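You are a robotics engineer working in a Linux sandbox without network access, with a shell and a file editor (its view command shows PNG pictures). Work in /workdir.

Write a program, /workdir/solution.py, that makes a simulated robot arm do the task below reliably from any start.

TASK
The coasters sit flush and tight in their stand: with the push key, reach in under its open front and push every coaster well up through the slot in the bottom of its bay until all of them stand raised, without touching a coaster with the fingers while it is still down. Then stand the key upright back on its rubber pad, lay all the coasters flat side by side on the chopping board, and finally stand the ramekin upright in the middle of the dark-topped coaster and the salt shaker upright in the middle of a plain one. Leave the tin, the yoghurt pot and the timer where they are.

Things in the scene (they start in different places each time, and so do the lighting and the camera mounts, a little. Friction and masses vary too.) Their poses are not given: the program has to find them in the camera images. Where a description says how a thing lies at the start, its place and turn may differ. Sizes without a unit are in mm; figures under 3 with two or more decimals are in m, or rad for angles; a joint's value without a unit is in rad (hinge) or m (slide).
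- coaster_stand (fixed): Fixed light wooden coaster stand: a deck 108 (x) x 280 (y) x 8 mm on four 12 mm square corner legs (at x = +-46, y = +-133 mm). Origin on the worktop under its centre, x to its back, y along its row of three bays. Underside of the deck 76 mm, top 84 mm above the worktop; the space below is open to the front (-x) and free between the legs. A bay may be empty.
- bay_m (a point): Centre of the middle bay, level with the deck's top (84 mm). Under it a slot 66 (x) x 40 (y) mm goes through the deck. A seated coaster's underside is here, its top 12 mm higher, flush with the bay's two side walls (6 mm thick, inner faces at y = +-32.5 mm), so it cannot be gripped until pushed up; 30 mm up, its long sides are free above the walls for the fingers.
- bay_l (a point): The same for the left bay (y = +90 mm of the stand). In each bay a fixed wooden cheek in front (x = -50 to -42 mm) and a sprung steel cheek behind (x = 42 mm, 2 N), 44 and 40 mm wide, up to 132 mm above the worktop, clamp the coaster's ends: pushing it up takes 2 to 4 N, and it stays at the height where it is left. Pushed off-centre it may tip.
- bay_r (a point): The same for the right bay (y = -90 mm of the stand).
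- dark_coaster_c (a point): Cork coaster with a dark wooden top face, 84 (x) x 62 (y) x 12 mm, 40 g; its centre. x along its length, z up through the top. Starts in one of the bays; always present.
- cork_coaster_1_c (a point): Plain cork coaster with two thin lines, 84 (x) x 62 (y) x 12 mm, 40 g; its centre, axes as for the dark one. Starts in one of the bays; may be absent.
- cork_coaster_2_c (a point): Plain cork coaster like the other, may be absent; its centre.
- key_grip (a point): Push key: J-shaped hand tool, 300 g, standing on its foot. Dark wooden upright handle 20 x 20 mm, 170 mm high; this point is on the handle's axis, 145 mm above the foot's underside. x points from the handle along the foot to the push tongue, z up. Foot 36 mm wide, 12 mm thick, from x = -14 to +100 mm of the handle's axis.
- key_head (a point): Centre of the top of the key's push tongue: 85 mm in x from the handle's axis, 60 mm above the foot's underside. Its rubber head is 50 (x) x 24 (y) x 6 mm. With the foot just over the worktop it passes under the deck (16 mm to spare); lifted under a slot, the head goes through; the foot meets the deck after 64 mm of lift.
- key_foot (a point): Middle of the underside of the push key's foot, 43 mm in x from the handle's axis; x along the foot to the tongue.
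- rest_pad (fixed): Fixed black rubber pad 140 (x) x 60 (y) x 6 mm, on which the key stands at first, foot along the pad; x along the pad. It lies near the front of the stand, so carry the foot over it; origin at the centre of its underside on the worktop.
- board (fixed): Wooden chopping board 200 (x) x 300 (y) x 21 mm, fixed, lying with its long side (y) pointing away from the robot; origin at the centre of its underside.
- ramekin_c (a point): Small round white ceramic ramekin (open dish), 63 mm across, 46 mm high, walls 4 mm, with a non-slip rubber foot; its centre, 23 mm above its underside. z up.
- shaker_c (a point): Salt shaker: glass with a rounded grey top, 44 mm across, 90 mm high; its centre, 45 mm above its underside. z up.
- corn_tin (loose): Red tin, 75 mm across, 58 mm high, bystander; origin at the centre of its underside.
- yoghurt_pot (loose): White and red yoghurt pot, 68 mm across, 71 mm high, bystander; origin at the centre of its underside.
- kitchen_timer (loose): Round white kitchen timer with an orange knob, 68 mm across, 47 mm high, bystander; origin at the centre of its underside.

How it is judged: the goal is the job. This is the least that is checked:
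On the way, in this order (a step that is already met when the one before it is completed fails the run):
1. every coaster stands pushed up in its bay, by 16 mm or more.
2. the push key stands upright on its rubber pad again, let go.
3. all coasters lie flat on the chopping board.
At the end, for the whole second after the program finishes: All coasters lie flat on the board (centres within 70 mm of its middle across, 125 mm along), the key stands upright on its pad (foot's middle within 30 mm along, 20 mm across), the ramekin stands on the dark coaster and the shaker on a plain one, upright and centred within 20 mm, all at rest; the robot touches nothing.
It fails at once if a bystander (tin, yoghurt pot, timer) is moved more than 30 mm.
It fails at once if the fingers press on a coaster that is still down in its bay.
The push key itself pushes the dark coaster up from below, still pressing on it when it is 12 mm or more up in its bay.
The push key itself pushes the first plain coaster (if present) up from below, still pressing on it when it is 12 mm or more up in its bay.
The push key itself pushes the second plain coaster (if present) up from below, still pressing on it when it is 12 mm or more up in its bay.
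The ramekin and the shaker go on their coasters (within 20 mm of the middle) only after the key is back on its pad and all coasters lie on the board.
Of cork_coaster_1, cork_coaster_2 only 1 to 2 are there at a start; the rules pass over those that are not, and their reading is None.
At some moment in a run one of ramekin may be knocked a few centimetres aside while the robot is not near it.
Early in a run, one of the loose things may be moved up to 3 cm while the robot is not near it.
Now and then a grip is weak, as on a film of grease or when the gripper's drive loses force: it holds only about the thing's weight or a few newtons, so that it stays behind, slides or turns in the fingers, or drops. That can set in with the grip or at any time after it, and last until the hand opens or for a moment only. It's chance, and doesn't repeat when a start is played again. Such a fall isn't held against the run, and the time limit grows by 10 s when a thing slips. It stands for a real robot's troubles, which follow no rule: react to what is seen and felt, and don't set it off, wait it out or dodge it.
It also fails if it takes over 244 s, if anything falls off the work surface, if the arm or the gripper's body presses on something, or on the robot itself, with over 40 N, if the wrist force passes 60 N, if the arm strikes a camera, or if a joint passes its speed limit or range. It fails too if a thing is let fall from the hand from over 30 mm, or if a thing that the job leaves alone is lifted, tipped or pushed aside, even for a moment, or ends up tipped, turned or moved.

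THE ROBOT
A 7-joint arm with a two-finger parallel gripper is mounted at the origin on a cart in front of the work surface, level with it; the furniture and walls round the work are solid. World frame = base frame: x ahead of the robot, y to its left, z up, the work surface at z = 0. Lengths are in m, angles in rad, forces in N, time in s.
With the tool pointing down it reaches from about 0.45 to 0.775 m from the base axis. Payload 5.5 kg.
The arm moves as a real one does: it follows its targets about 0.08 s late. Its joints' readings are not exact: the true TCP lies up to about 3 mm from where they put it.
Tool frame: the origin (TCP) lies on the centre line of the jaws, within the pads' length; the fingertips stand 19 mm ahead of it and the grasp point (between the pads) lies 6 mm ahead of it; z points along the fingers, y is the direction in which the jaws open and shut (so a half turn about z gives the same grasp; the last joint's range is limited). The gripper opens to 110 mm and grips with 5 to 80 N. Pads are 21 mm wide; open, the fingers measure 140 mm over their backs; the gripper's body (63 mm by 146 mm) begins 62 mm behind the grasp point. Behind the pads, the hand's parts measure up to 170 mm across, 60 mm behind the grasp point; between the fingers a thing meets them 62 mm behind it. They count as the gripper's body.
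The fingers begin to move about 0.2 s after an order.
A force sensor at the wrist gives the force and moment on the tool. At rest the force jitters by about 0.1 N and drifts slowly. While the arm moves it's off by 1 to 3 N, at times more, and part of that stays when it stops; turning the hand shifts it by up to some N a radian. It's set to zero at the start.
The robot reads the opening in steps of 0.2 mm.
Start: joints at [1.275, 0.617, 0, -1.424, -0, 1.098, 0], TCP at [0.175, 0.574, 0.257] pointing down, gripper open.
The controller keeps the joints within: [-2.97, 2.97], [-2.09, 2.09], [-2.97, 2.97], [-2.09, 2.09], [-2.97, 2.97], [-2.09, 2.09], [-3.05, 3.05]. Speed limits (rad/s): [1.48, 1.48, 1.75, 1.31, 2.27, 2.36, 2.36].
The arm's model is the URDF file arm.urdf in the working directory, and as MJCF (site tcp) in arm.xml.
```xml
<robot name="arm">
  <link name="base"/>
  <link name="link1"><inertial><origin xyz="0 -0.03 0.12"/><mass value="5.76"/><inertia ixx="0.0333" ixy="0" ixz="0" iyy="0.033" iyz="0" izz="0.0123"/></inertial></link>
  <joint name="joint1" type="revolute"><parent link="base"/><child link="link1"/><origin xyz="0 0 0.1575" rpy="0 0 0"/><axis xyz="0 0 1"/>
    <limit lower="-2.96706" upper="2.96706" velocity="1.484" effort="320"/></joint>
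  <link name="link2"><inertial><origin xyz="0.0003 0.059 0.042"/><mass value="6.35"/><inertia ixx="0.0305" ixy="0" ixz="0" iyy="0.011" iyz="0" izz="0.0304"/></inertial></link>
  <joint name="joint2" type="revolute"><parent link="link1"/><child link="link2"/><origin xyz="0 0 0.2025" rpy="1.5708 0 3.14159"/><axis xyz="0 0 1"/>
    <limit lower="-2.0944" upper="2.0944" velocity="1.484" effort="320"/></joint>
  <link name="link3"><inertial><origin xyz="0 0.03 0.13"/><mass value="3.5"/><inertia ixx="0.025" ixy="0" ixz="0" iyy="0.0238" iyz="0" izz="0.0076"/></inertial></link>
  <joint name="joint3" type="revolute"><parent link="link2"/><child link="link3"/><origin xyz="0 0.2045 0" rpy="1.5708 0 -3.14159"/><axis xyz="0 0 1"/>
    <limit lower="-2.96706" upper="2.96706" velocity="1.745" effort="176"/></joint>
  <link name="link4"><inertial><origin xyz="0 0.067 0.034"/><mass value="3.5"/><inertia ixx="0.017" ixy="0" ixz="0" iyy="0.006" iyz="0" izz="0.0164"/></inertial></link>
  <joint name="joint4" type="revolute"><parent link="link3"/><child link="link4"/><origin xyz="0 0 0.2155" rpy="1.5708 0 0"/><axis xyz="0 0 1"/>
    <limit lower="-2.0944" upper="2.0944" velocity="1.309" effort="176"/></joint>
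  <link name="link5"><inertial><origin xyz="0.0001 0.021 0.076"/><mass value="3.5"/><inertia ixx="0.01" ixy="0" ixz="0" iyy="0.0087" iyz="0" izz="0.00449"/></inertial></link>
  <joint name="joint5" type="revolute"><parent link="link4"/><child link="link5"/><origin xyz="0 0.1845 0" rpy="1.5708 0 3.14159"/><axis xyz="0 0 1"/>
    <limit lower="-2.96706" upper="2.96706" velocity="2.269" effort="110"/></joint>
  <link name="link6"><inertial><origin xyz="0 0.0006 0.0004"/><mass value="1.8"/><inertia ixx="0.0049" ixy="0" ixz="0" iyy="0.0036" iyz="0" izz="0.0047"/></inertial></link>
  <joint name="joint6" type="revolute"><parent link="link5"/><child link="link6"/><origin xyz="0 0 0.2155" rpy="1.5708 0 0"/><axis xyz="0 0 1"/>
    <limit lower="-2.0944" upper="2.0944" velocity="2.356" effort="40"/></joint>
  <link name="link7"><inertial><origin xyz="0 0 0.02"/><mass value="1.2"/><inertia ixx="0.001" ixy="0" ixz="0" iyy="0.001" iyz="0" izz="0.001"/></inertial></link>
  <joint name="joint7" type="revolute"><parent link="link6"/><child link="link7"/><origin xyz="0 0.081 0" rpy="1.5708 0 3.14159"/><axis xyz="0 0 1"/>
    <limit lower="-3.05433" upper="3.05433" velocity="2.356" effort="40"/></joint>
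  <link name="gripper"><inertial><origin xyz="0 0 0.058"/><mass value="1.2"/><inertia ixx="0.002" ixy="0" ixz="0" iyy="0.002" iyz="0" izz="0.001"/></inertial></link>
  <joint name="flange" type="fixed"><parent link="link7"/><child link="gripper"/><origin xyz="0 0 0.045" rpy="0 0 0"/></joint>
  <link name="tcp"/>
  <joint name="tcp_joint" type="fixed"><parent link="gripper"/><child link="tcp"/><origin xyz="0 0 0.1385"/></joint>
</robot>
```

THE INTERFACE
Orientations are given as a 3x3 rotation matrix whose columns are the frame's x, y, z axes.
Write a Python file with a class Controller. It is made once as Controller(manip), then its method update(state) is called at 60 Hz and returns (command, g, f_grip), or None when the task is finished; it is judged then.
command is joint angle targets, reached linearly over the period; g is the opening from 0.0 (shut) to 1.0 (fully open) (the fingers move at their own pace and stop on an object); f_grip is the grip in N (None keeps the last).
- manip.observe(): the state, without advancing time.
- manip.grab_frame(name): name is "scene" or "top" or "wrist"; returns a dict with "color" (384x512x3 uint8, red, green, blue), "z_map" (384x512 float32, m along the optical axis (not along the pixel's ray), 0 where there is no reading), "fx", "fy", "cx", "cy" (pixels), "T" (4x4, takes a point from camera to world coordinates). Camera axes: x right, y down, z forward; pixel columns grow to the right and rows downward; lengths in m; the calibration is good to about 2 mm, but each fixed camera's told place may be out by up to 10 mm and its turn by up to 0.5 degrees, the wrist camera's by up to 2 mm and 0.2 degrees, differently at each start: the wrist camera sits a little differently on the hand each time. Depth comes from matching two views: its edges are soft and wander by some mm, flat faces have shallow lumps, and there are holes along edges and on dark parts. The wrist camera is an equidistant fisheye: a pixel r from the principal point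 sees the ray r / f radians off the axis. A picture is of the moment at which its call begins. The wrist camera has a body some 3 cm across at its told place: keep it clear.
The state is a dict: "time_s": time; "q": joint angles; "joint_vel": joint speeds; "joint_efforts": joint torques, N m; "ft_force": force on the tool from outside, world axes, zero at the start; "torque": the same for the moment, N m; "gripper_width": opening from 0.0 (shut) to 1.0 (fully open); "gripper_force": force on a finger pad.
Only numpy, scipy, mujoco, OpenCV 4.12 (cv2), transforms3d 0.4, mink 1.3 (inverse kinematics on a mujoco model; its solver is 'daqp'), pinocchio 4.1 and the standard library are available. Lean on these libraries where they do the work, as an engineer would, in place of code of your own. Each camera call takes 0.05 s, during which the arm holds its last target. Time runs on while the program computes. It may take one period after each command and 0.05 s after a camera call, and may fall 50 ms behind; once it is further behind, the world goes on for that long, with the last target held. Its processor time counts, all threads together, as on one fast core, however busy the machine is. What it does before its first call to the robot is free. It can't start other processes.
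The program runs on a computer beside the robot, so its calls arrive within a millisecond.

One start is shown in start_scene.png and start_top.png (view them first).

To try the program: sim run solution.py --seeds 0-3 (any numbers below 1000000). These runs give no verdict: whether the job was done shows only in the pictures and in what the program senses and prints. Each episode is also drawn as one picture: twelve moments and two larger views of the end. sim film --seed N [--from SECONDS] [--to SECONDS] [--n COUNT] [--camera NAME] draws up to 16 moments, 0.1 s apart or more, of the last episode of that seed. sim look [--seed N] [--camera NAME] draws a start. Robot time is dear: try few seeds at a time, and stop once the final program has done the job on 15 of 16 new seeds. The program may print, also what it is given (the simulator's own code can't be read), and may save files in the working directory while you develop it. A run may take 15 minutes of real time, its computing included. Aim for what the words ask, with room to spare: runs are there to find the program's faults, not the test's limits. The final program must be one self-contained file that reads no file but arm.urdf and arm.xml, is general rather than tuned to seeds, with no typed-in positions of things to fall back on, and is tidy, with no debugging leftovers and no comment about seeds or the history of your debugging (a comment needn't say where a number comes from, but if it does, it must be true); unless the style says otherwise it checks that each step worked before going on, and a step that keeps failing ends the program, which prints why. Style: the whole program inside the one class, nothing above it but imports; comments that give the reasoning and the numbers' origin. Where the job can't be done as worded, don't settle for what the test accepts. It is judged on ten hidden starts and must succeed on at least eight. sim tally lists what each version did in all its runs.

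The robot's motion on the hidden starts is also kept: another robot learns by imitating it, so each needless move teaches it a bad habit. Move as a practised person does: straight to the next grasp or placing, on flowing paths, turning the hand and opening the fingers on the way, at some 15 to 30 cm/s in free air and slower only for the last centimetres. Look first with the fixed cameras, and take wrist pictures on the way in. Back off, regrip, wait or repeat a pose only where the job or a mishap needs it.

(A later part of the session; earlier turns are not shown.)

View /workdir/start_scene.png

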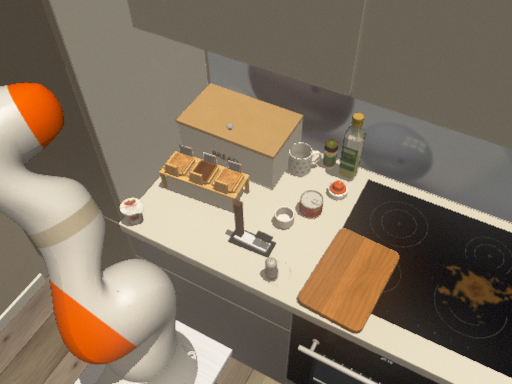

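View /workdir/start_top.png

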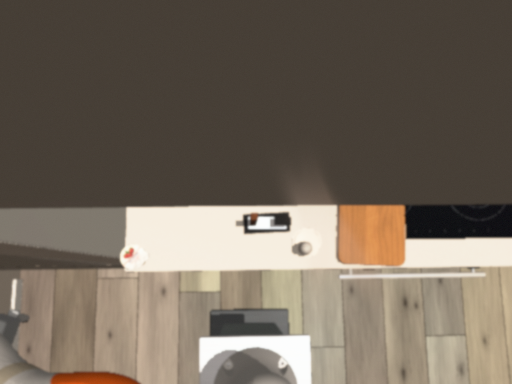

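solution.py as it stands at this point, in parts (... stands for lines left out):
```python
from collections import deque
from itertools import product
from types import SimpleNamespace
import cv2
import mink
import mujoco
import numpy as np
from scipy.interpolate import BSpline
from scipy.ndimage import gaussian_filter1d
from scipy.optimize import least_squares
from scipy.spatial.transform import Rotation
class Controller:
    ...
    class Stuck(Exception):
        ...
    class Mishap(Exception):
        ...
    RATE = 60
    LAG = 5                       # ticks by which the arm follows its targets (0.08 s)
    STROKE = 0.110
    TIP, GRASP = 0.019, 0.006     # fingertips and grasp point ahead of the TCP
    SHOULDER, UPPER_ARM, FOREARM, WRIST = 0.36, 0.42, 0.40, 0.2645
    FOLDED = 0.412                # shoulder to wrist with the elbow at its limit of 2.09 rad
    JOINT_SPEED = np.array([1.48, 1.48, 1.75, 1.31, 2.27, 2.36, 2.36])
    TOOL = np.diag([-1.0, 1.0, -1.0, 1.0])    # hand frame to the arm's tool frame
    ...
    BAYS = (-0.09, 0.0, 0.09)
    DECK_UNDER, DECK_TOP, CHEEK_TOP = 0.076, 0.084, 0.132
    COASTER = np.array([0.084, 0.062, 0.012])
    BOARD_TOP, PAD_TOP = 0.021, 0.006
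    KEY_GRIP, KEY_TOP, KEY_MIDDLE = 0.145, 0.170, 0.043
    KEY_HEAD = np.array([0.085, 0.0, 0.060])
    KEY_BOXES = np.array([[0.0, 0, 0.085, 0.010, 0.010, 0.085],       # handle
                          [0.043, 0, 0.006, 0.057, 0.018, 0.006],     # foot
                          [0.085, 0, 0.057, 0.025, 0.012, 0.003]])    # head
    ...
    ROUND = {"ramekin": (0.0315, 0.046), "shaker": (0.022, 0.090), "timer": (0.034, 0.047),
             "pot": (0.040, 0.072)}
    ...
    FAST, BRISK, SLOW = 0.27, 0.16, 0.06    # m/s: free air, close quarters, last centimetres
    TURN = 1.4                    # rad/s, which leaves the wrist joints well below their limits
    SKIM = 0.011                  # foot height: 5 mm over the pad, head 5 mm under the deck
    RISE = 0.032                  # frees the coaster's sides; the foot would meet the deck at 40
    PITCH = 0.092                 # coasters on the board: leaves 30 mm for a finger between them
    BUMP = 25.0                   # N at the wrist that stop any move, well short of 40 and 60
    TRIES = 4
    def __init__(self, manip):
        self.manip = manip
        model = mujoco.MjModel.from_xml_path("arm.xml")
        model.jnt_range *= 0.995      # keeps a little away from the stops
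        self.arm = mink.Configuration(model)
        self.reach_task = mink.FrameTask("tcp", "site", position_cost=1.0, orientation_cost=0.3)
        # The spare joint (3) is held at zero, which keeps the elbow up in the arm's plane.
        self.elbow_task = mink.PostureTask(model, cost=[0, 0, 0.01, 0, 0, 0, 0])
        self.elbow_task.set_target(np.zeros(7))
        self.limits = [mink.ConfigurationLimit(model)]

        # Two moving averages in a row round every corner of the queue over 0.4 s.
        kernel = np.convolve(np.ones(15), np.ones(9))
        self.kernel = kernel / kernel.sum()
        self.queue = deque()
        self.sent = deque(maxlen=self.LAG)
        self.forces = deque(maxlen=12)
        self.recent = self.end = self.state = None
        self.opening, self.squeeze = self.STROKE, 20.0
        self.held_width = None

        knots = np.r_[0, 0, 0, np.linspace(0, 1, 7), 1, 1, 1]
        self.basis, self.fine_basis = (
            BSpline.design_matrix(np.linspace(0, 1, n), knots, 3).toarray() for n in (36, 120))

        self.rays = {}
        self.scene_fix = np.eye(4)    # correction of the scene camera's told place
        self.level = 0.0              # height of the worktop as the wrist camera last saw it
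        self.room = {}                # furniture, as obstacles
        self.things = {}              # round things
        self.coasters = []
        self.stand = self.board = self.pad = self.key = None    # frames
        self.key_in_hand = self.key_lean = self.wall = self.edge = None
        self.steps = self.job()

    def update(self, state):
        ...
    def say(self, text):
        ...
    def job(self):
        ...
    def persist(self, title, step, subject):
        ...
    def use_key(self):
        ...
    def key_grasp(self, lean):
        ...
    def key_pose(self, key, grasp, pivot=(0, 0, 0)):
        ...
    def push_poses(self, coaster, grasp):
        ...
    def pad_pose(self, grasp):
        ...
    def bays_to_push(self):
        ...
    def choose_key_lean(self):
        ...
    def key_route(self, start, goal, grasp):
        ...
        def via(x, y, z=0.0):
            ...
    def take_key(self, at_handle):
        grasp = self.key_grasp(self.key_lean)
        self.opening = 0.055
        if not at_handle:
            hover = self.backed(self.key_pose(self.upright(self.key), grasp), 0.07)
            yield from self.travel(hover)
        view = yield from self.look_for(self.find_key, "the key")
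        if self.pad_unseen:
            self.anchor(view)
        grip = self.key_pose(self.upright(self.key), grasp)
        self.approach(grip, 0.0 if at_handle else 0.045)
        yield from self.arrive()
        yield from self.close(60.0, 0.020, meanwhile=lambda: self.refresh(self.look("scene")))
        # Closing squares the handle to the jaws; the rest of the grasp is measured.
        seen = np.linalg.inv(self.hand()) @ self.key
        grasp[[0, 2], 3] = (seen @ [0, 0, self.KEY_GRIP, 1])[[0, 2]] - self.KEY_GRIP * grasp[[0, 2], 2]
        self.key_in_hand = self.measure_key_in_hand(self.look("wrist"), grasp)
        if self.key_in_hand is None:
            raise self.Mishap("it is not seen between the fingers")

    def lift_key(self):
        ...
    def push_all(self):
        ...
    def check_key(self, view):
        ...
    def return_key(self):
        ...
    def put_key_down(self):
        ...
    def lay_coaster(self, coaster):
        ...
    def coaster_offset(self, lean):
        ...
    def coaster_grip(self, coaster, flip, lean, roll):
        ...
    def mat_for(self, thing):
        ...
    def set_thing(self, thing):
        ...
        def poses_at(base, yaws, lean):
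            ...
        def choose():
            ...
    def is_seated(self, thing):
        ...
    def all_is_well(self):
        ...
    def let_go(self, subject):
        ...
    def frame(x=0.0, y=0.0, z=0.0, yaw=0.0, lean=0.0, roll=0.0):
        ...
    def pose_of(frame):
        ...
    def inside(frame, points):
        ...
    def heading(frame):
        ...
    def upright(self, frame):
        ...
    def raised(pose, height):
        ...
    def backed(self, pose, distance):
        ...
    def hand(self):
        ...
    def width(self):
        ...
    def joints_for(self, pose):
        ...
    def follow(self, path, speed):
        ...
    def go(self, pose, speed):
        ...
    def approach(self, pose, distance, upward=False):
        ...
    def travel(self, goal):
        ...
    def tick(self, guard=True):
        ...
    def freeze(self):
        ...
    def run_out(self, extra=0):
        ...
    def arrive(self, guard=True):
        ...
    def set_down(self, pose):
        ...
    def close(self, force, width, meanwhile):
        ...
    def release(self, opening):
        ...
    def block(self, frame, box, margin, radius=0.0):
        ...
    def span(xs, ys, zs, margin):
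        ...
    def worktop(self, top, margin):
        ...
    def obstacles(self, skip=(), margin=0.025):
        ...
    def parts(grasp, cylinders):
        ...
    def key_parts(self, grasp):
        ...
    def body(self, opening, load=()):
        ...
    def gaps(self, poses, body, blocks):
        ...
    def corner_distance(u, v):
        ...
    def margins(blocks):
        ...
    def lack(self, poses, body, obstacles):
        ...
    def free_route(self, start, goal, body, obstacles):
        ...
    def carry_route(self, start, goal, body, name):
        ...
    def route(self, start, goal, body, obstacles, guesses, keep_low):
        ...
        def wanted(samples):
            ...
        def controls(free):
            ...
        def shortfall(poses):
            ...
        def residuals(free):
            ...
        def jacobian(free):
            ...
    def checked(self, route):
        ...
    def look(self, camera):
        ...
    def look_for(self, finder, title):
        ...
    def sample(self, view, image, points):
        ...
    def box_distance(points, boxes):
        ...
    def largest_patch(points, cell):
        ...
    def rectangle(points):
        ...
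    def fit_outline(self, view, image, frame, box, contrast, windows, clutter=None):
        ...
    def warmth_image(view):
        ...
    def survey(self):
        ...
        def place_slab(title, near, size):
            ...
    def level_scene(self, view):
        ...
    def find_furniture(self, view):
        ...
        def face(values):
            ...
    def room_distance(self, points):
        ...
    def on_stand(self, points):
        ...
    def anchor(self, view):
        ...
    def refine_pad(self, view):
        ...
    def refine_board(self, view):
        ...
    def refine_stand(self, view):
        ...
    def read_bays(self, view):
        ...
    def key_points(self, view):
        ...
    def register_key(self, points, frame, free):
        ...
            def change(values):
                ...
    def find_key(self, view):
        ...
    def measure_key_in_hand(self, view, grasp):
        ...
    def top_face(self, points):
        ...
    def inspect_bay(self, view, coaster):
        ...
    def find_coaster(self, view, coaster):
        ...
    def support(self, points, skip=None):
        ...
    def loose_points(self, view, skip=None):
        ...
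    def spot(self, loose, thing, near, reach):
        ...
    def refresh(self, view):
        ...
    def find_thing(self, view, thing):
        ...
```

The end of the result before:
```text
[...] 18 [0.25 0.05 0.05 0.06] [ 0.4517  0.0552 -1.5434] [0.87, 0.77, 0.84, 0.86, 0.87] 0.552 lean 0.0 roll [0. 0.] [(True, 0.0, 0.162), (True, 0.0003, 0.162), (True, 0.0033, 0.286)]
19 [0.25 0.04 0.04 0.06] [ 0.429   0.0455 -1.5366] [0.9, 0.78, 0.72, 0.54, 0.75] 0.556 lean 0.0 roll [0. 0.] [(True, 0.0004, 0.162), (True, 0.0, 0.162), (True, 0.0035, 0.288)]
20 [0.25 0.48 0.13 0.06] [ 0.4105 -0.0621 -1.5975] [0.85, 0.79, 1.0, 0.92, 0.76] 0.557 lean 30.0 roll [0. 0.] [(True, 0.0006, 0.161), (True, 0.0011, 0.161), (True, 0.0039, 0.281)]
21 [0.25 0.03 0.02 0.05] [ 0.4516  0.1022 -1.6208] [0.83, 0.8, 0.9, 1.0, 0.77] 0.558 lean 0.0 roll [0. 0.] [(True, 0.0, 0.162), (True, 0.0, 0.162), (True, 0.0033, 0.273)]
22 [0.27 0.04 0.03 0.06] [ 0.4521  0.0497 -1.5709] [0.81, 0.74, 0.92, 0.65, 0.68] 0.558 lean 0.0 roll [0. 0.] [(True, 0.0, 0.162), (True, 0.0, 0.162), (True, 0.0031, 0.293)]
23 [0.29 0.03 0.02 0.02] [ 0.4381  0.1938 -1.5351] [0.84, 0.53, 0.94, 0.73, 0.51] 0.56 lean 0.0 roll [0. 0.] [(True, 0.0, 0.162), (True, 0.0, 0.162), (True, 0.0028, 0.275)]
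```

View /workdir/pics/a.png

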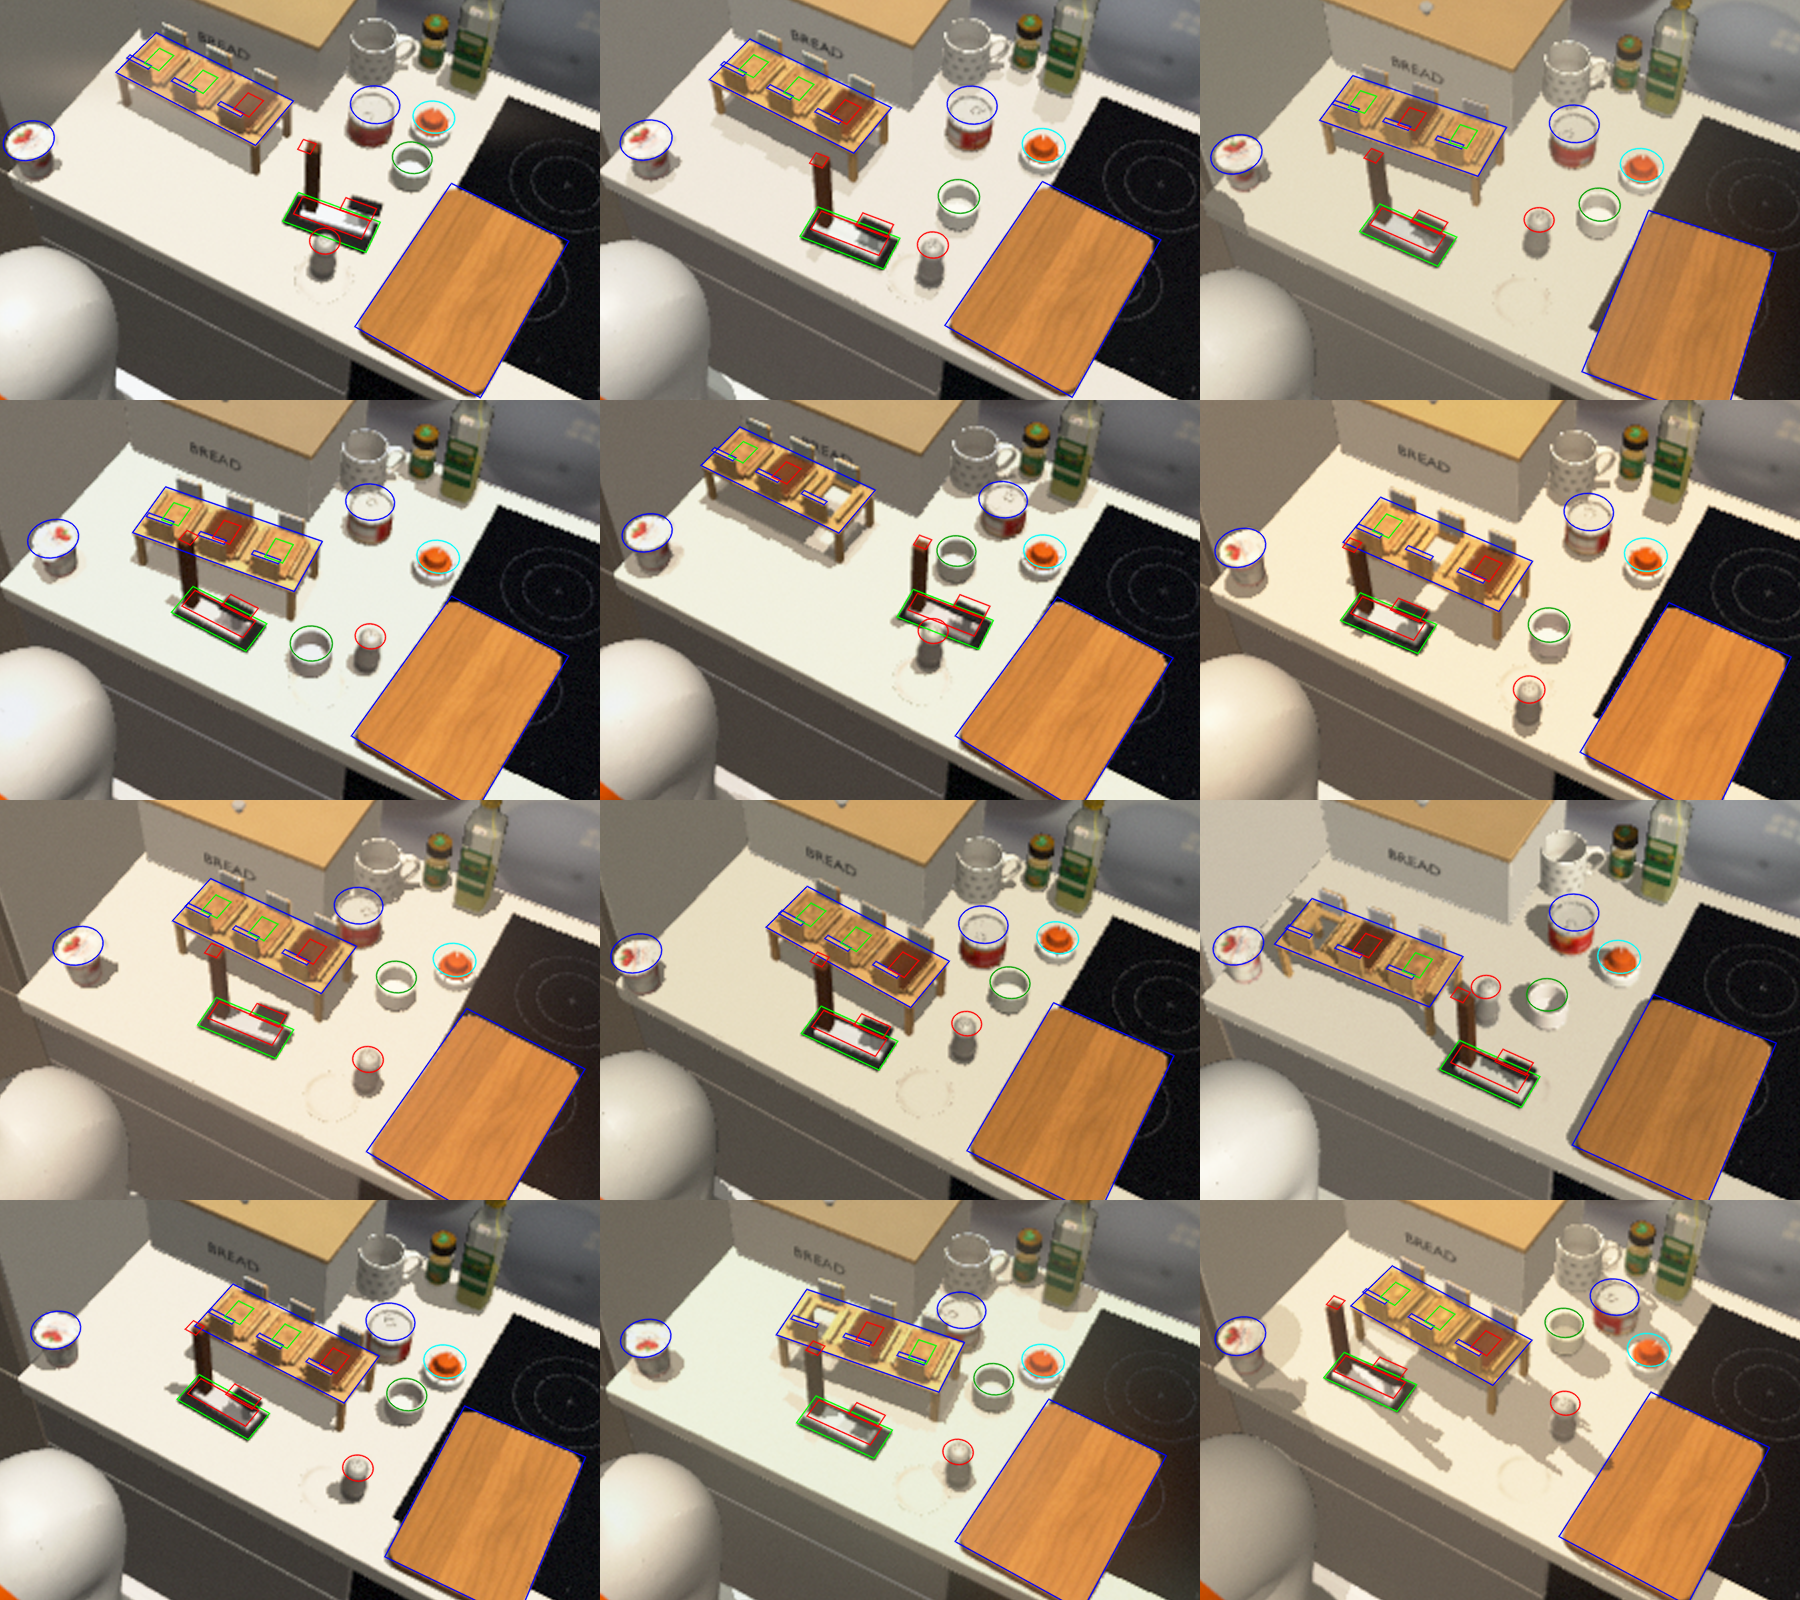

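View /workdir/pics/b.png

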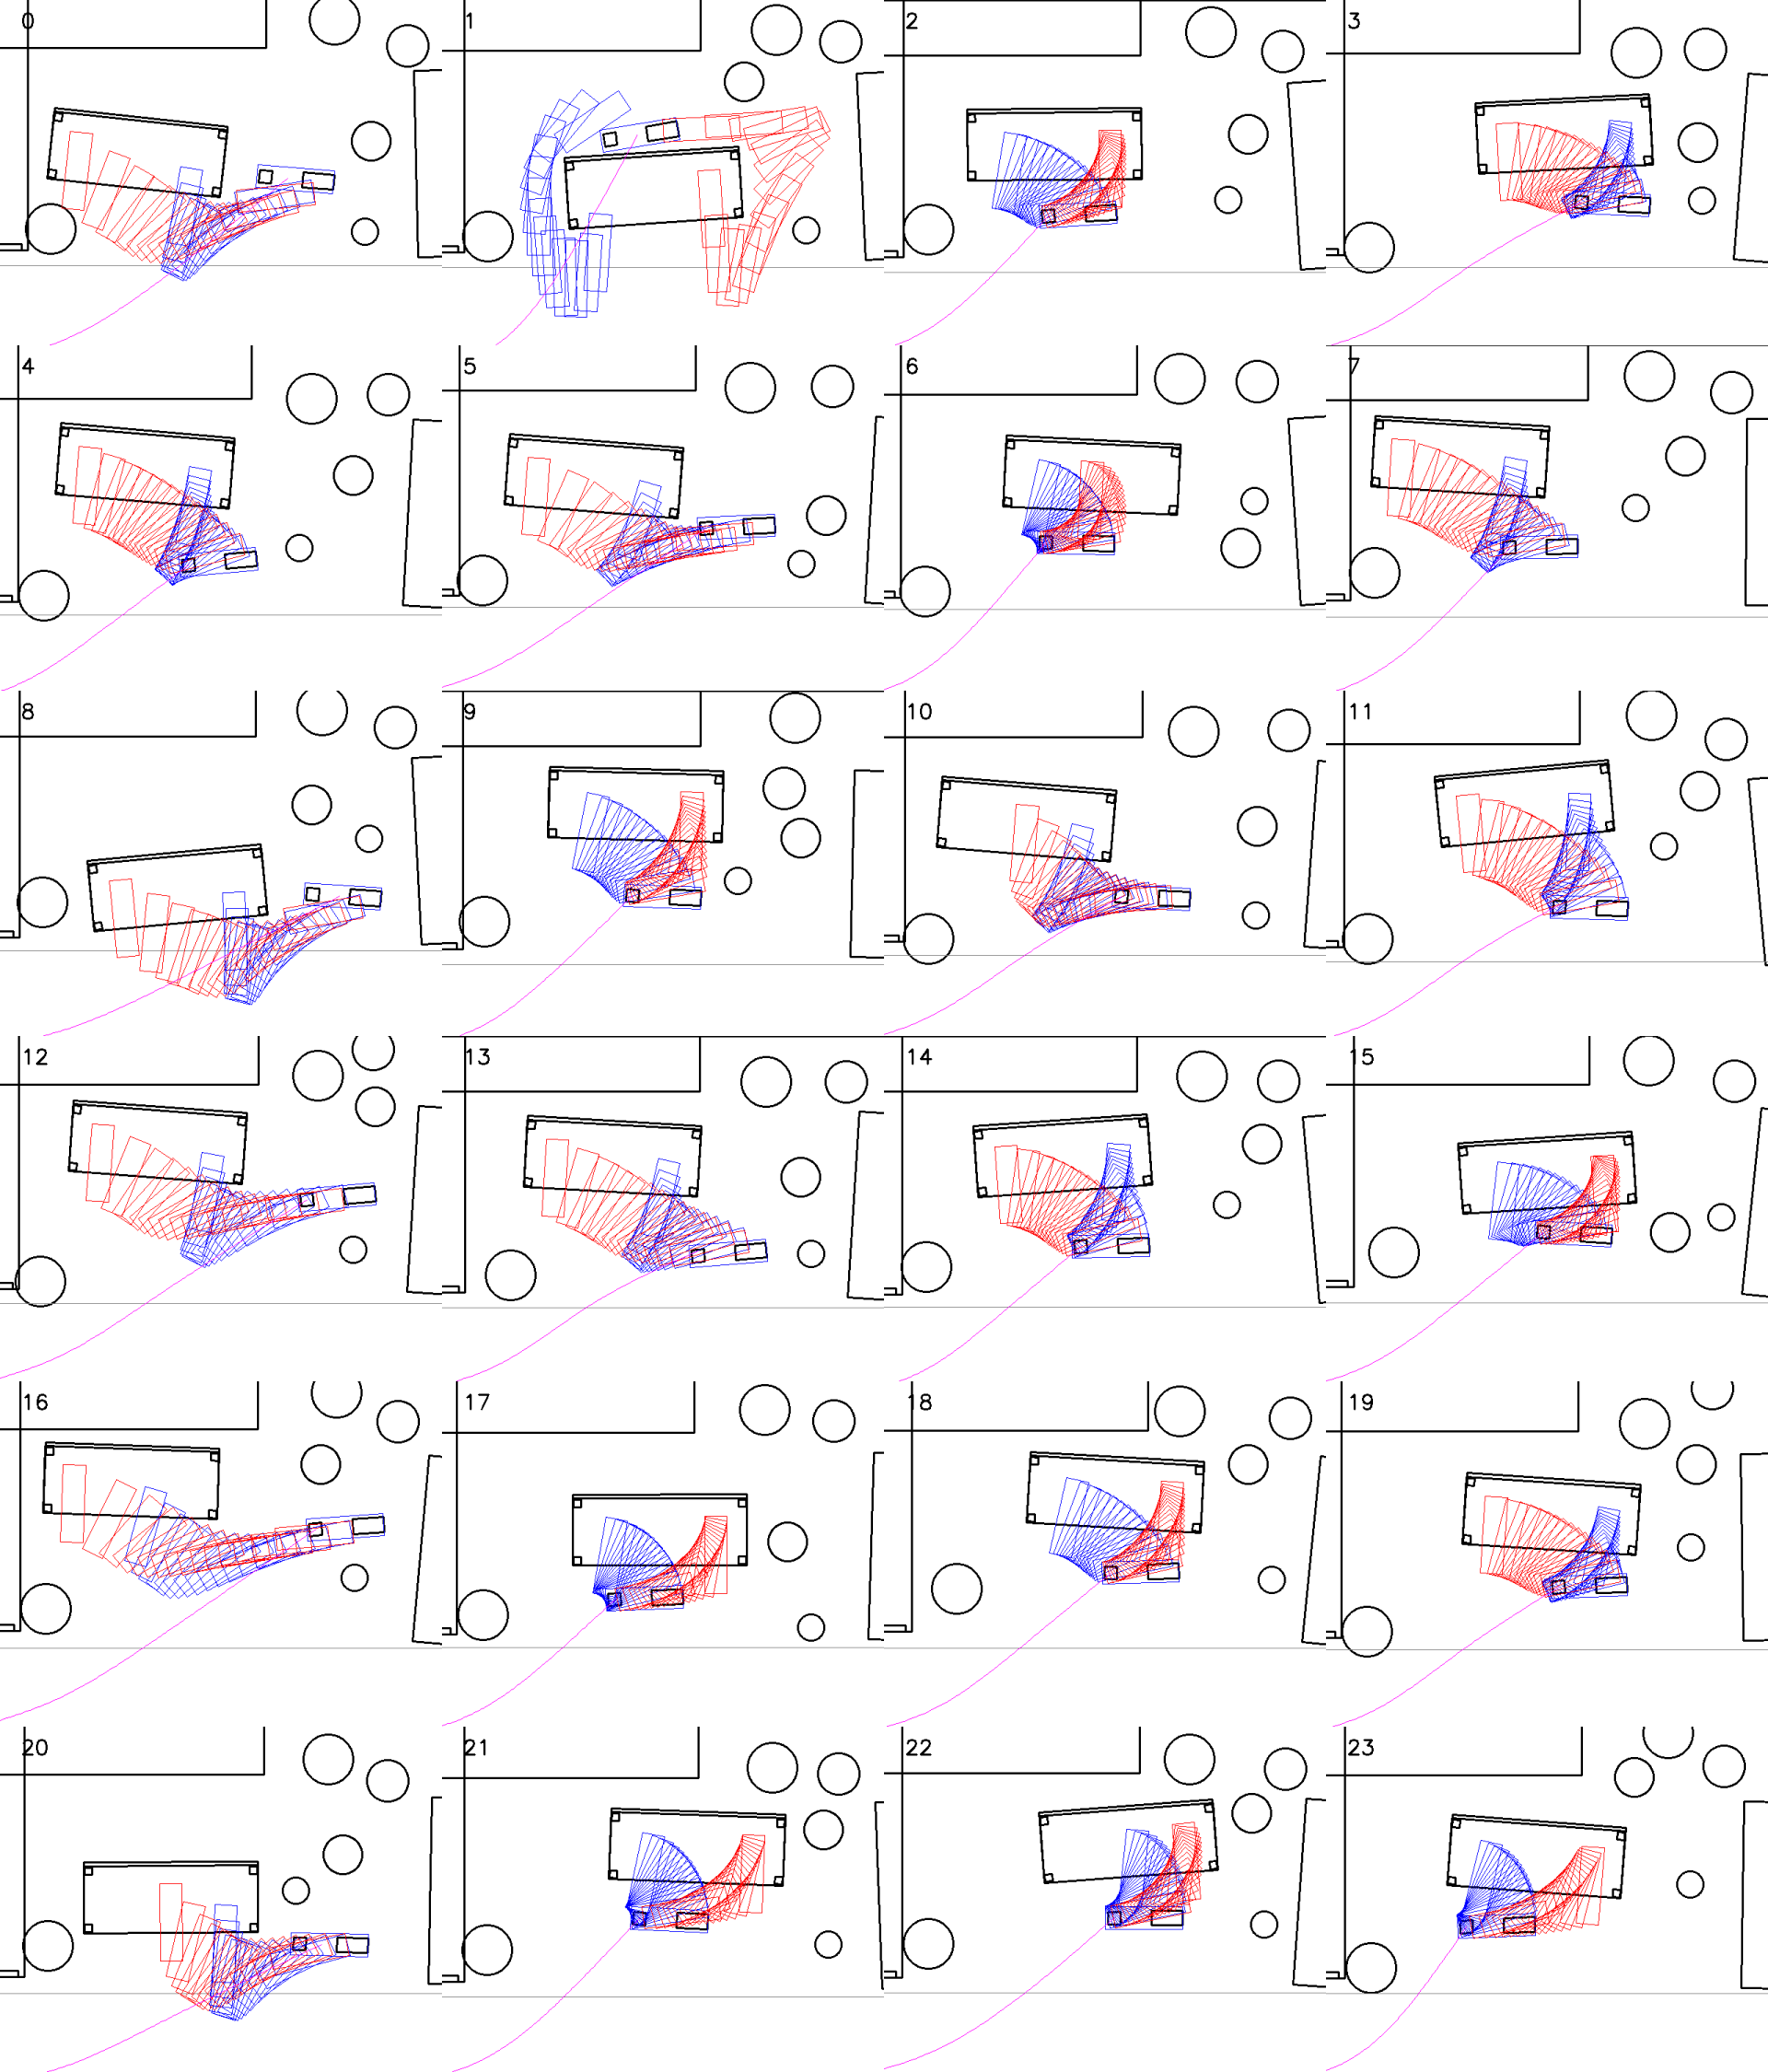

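```bash
cd /workdir; cat > dev/wrap.py <<'E'

import pickle, os, time, traceback
Base = Controller
class Controller(Base):
    def __init__(s, m):
        s.dir=f'data/run_{time.time():.3f}_{os.getpid()}'; os.makedirs(s.dir); print('DIR',s.dir)
        s.n=0; s.logf=open(s.dir+'/log.bin','wb')
        class M:
            def grab_frame(_,name):
                f=m.grab_frame(name); g=dict(f); g['name']=name; g['st']=s.state
                g['model']={k:getattr(s,k,None) for k in ('stand','board','pad','key','key_in_hand','things','coasters','level','scene_fix','room','edge','wall','end')}
                pickle.dump(g,open(f'{s.dir}/f{s.n:03d}.pkl','wb')); s.n+=1
                return f
        super().__init__(M())
    def update(s,st):
        try: r=super().update(st)
        except Exception: traceback.print_exc(file=__import__('sys').stdout); return None
        if r is not None:
            s.logf.write(np.r_[st['time_s'],s.sent[-1],r[0],st['q'],st['ft_force'],st['torque'],st['gripper_width']*110,st['gripper_force'],s.opening*1000].tobytes()); s.logf.flush()
        return r
    def P(s,F): return np.round(s.pose_of(F)*[1000,1000,1000,57.3,57.3,57.3],1)
    def refine_stand(s,v):
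        r=super().refine_stand(v)
        if VERB: s.say(f'   stand {s.P(s.stand)[:4]} {r}')
        return r
    def measure_key_in_hand(s,v,g):
        r=super().measure_key_in_hand(v,g)
        if VERB: s.say(f'   inhand {None if r is None else s.P(r@s.frame(*s.KEY_HEAD))}')
        return r
    def find_key(s,v):
        r=super().find_key(v)
        if VERB: s.say(f'   key {r} {s.P(s.key)} pad {s.P(s.pad)[:4]}')
        return r
    def find_coaster(s,v,c):
        r=super().find_coaster(v,c)
        if VERB: s.say(f'   coaster {r} {s.P(c.frame)}')
        return r
    def find_thing(s,v,t):
        r=super().find_thing(v,t)
        if VERB: s.say(f'   {t.name} {r} {np.round(t.at*1000,1)}')
        return r
E
cat > dev/run.sh <<'E'
#!/bin/bash
# usage: run.sh seeds [verbose]
cd /workdir
(cat solution.py; echo "VERB=${2:-0}"; cat dev/wrap.py; [ -n "$3" ] && cat $3) > dev/wrapped.py
sim run dev/wrapped.py --seeds $1 | python3 -c "
import re,os,sys,shutil
t=sys.stdin.read()
for s,f in re.findall(r'seed (\d+):.*?DIR (\S+)',t,re.S):
    shutil.rmtree(f'data/r{s}',ignore_errors=True); os.rename(f,f'data/r{s}')
print('\n'.join(l for l in t.splitlines() if 'DIR' not in l and 'printed:' not in l))"
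E
chmod +x dev/run.sh; df -h . | tail -1; dev/run.sh 2 1
```

```text
/dev/vda        252G  2.4G   79G   3% /
seed 2: ran (22.3 s, 0.28 s of it while the program computed)
  peaks (forces smoothed over 0.04 s; joint_speed as a share of its limit): {'wrist_N': 58.15, 'joint_speed': 0.53}
       0.0 s     stand [5.248e+02 1.459e+02 0.000e+00 5.000e-01] [98. 47.]
       2.5 s     key True [ 4.332e+02  1.470e+02  6.300e+00 -7.960e+01 -0.000e+00 -1.000e-01] pad [414.4 112.9   0.  -86.6]
       2.5 s     stand [5.438e+02 1.393e+02 1.000e-01 9.000e-01] [78. 33.]
       4.0 s     inhand [ 83.4  -0.  -90.9   0.    0.    0. ]
       5.2 s     inhand [ 83.3  -0.  -91.1   0.    0.1   0. ]
       5.2 s     stand [5.429e+02 1.398e+02 3.000e-01 1.600e+00] [32. 33.]
       6.2 s     inhand [ 83.2  -0.  -91.2   0.    0.2   0. ]
       6.2 s  plain coaster of the left bay is up by 30 mm
       7.4 s     inhand [ 83.2  -0.  -91.2   0.    0.2   0. ]
       7.4 s     stand [5.417e+02 1.475e+02 2.000e-01 1.100e+00] [28. 14.]
       8.5 s     inhand [ 83.2   0.  -91.1   0.    0.1   0. ]
       8.5 s  plain coaster of the middle bay is up by 30 mm
       9.7 s     inhand [ 83.3   0.  -91.    0.    0.1   0. ]
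       9.7 s     stand [5.407e+02 1.536e+02 5.000e-01 1.100e+00] [20. 25.]
      10.2 s  key: the hand met something (41 N)
      10.2 s     inhand [ 82.1   0.  -92.6   0.    1.    0. ]
      11.0 s     key True [4.545e+02 6.030e+01 6.700e+00 1.100e+00 3.400e+00 2.000e-01] pad [ 4.322e+02  1.043e+02  1.000e-01 -8.570e+01]
      11.8 s     inhand [ 89.8   0.  -96.7   0.    3.8   0. ]
      12.2 s     inhand [ 89.9  -0.  -96.6   0.    3.7   0. ]
      12.2 s     stand [5.401e+02 1.556e+02 5.000e-01 1.100e+00] [18. 28.]
      12.6 s  key: the hand met something (27 N)
      12.6 s     inhand [ 88.   -0.  -98.5   0.    5.    0. ]
      13.4 s     key True [ 4.554e+02  6.310e+01  6.500e+00  2.000e+00  2.500e+00 -1.000e-01] pad [ 4.322e+02  1.043e+02  1.000e-01 -8.570e+01]
      14.4 s     inhand [ 89.6   0.  -96.2   0.    3.6   0. ]
      14.7 s     inhand [ 89.5   0.  -96.2   0.    3.6   0. ]
      14.7 s     stand [5.402e+02 1.553e+02 5.000e-01 1.100e+00] [17. 28.]
      15.1 s  key: the hand met something (29 N)
      15.1 s     inhand [ 87.8   0.  -97.9   0.    4.7   0. ]
      15.9 s     key True [455.6  63.7   6.4   1.4   2.4  -0.8] pad [ 4.322e+02  1.043e+02  1.000e-01 -8.570e+01]
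      16.9 s     inhand [ 88.8   0.  -96.3   0.    3.7   0. ]
      17.2 s     inhand [ 88.8  -0.  -96.4   0.    3.8   0. ]
      17.2 s     stand [5.402e+02 1.553e+02 5.000e-01 1.100e+00] [18. 28.]
      17.6 s  key: the hand met something (27 N)
      17.6 s     inhand [ 86.9   0.  -98.3   0.    5.    0. ]
      18.4 s     key True [4.554e+02 6.320e+01 6.500e+00 3.700e+00 2.600e+00 2.000e-01] pad [ 4.322e+02  1.043e+02  1.000e-01 -8.570e+01]
      19.4 s     inhand [ 89.6   0.  -96.1   0.    3.5   0. ]
      19.8 s     inhand [ 89.5   0.  -96.3   0.    3.6   0. ]
      19.8 s     stand [5.401e+02 1.551e+02 5.000e-01 1.100e+00] [19. 28.]
      20.2 s  key: the hand met something (34 N)
      20.2 s     inhand [ 87.    0.  -98.9   0.    5.3   0. ]
      21.0 s  giving up: the work with the key keeps failing
seed 2 drawn, picture: /workdir/pics/film_28_2.png
1 run
```

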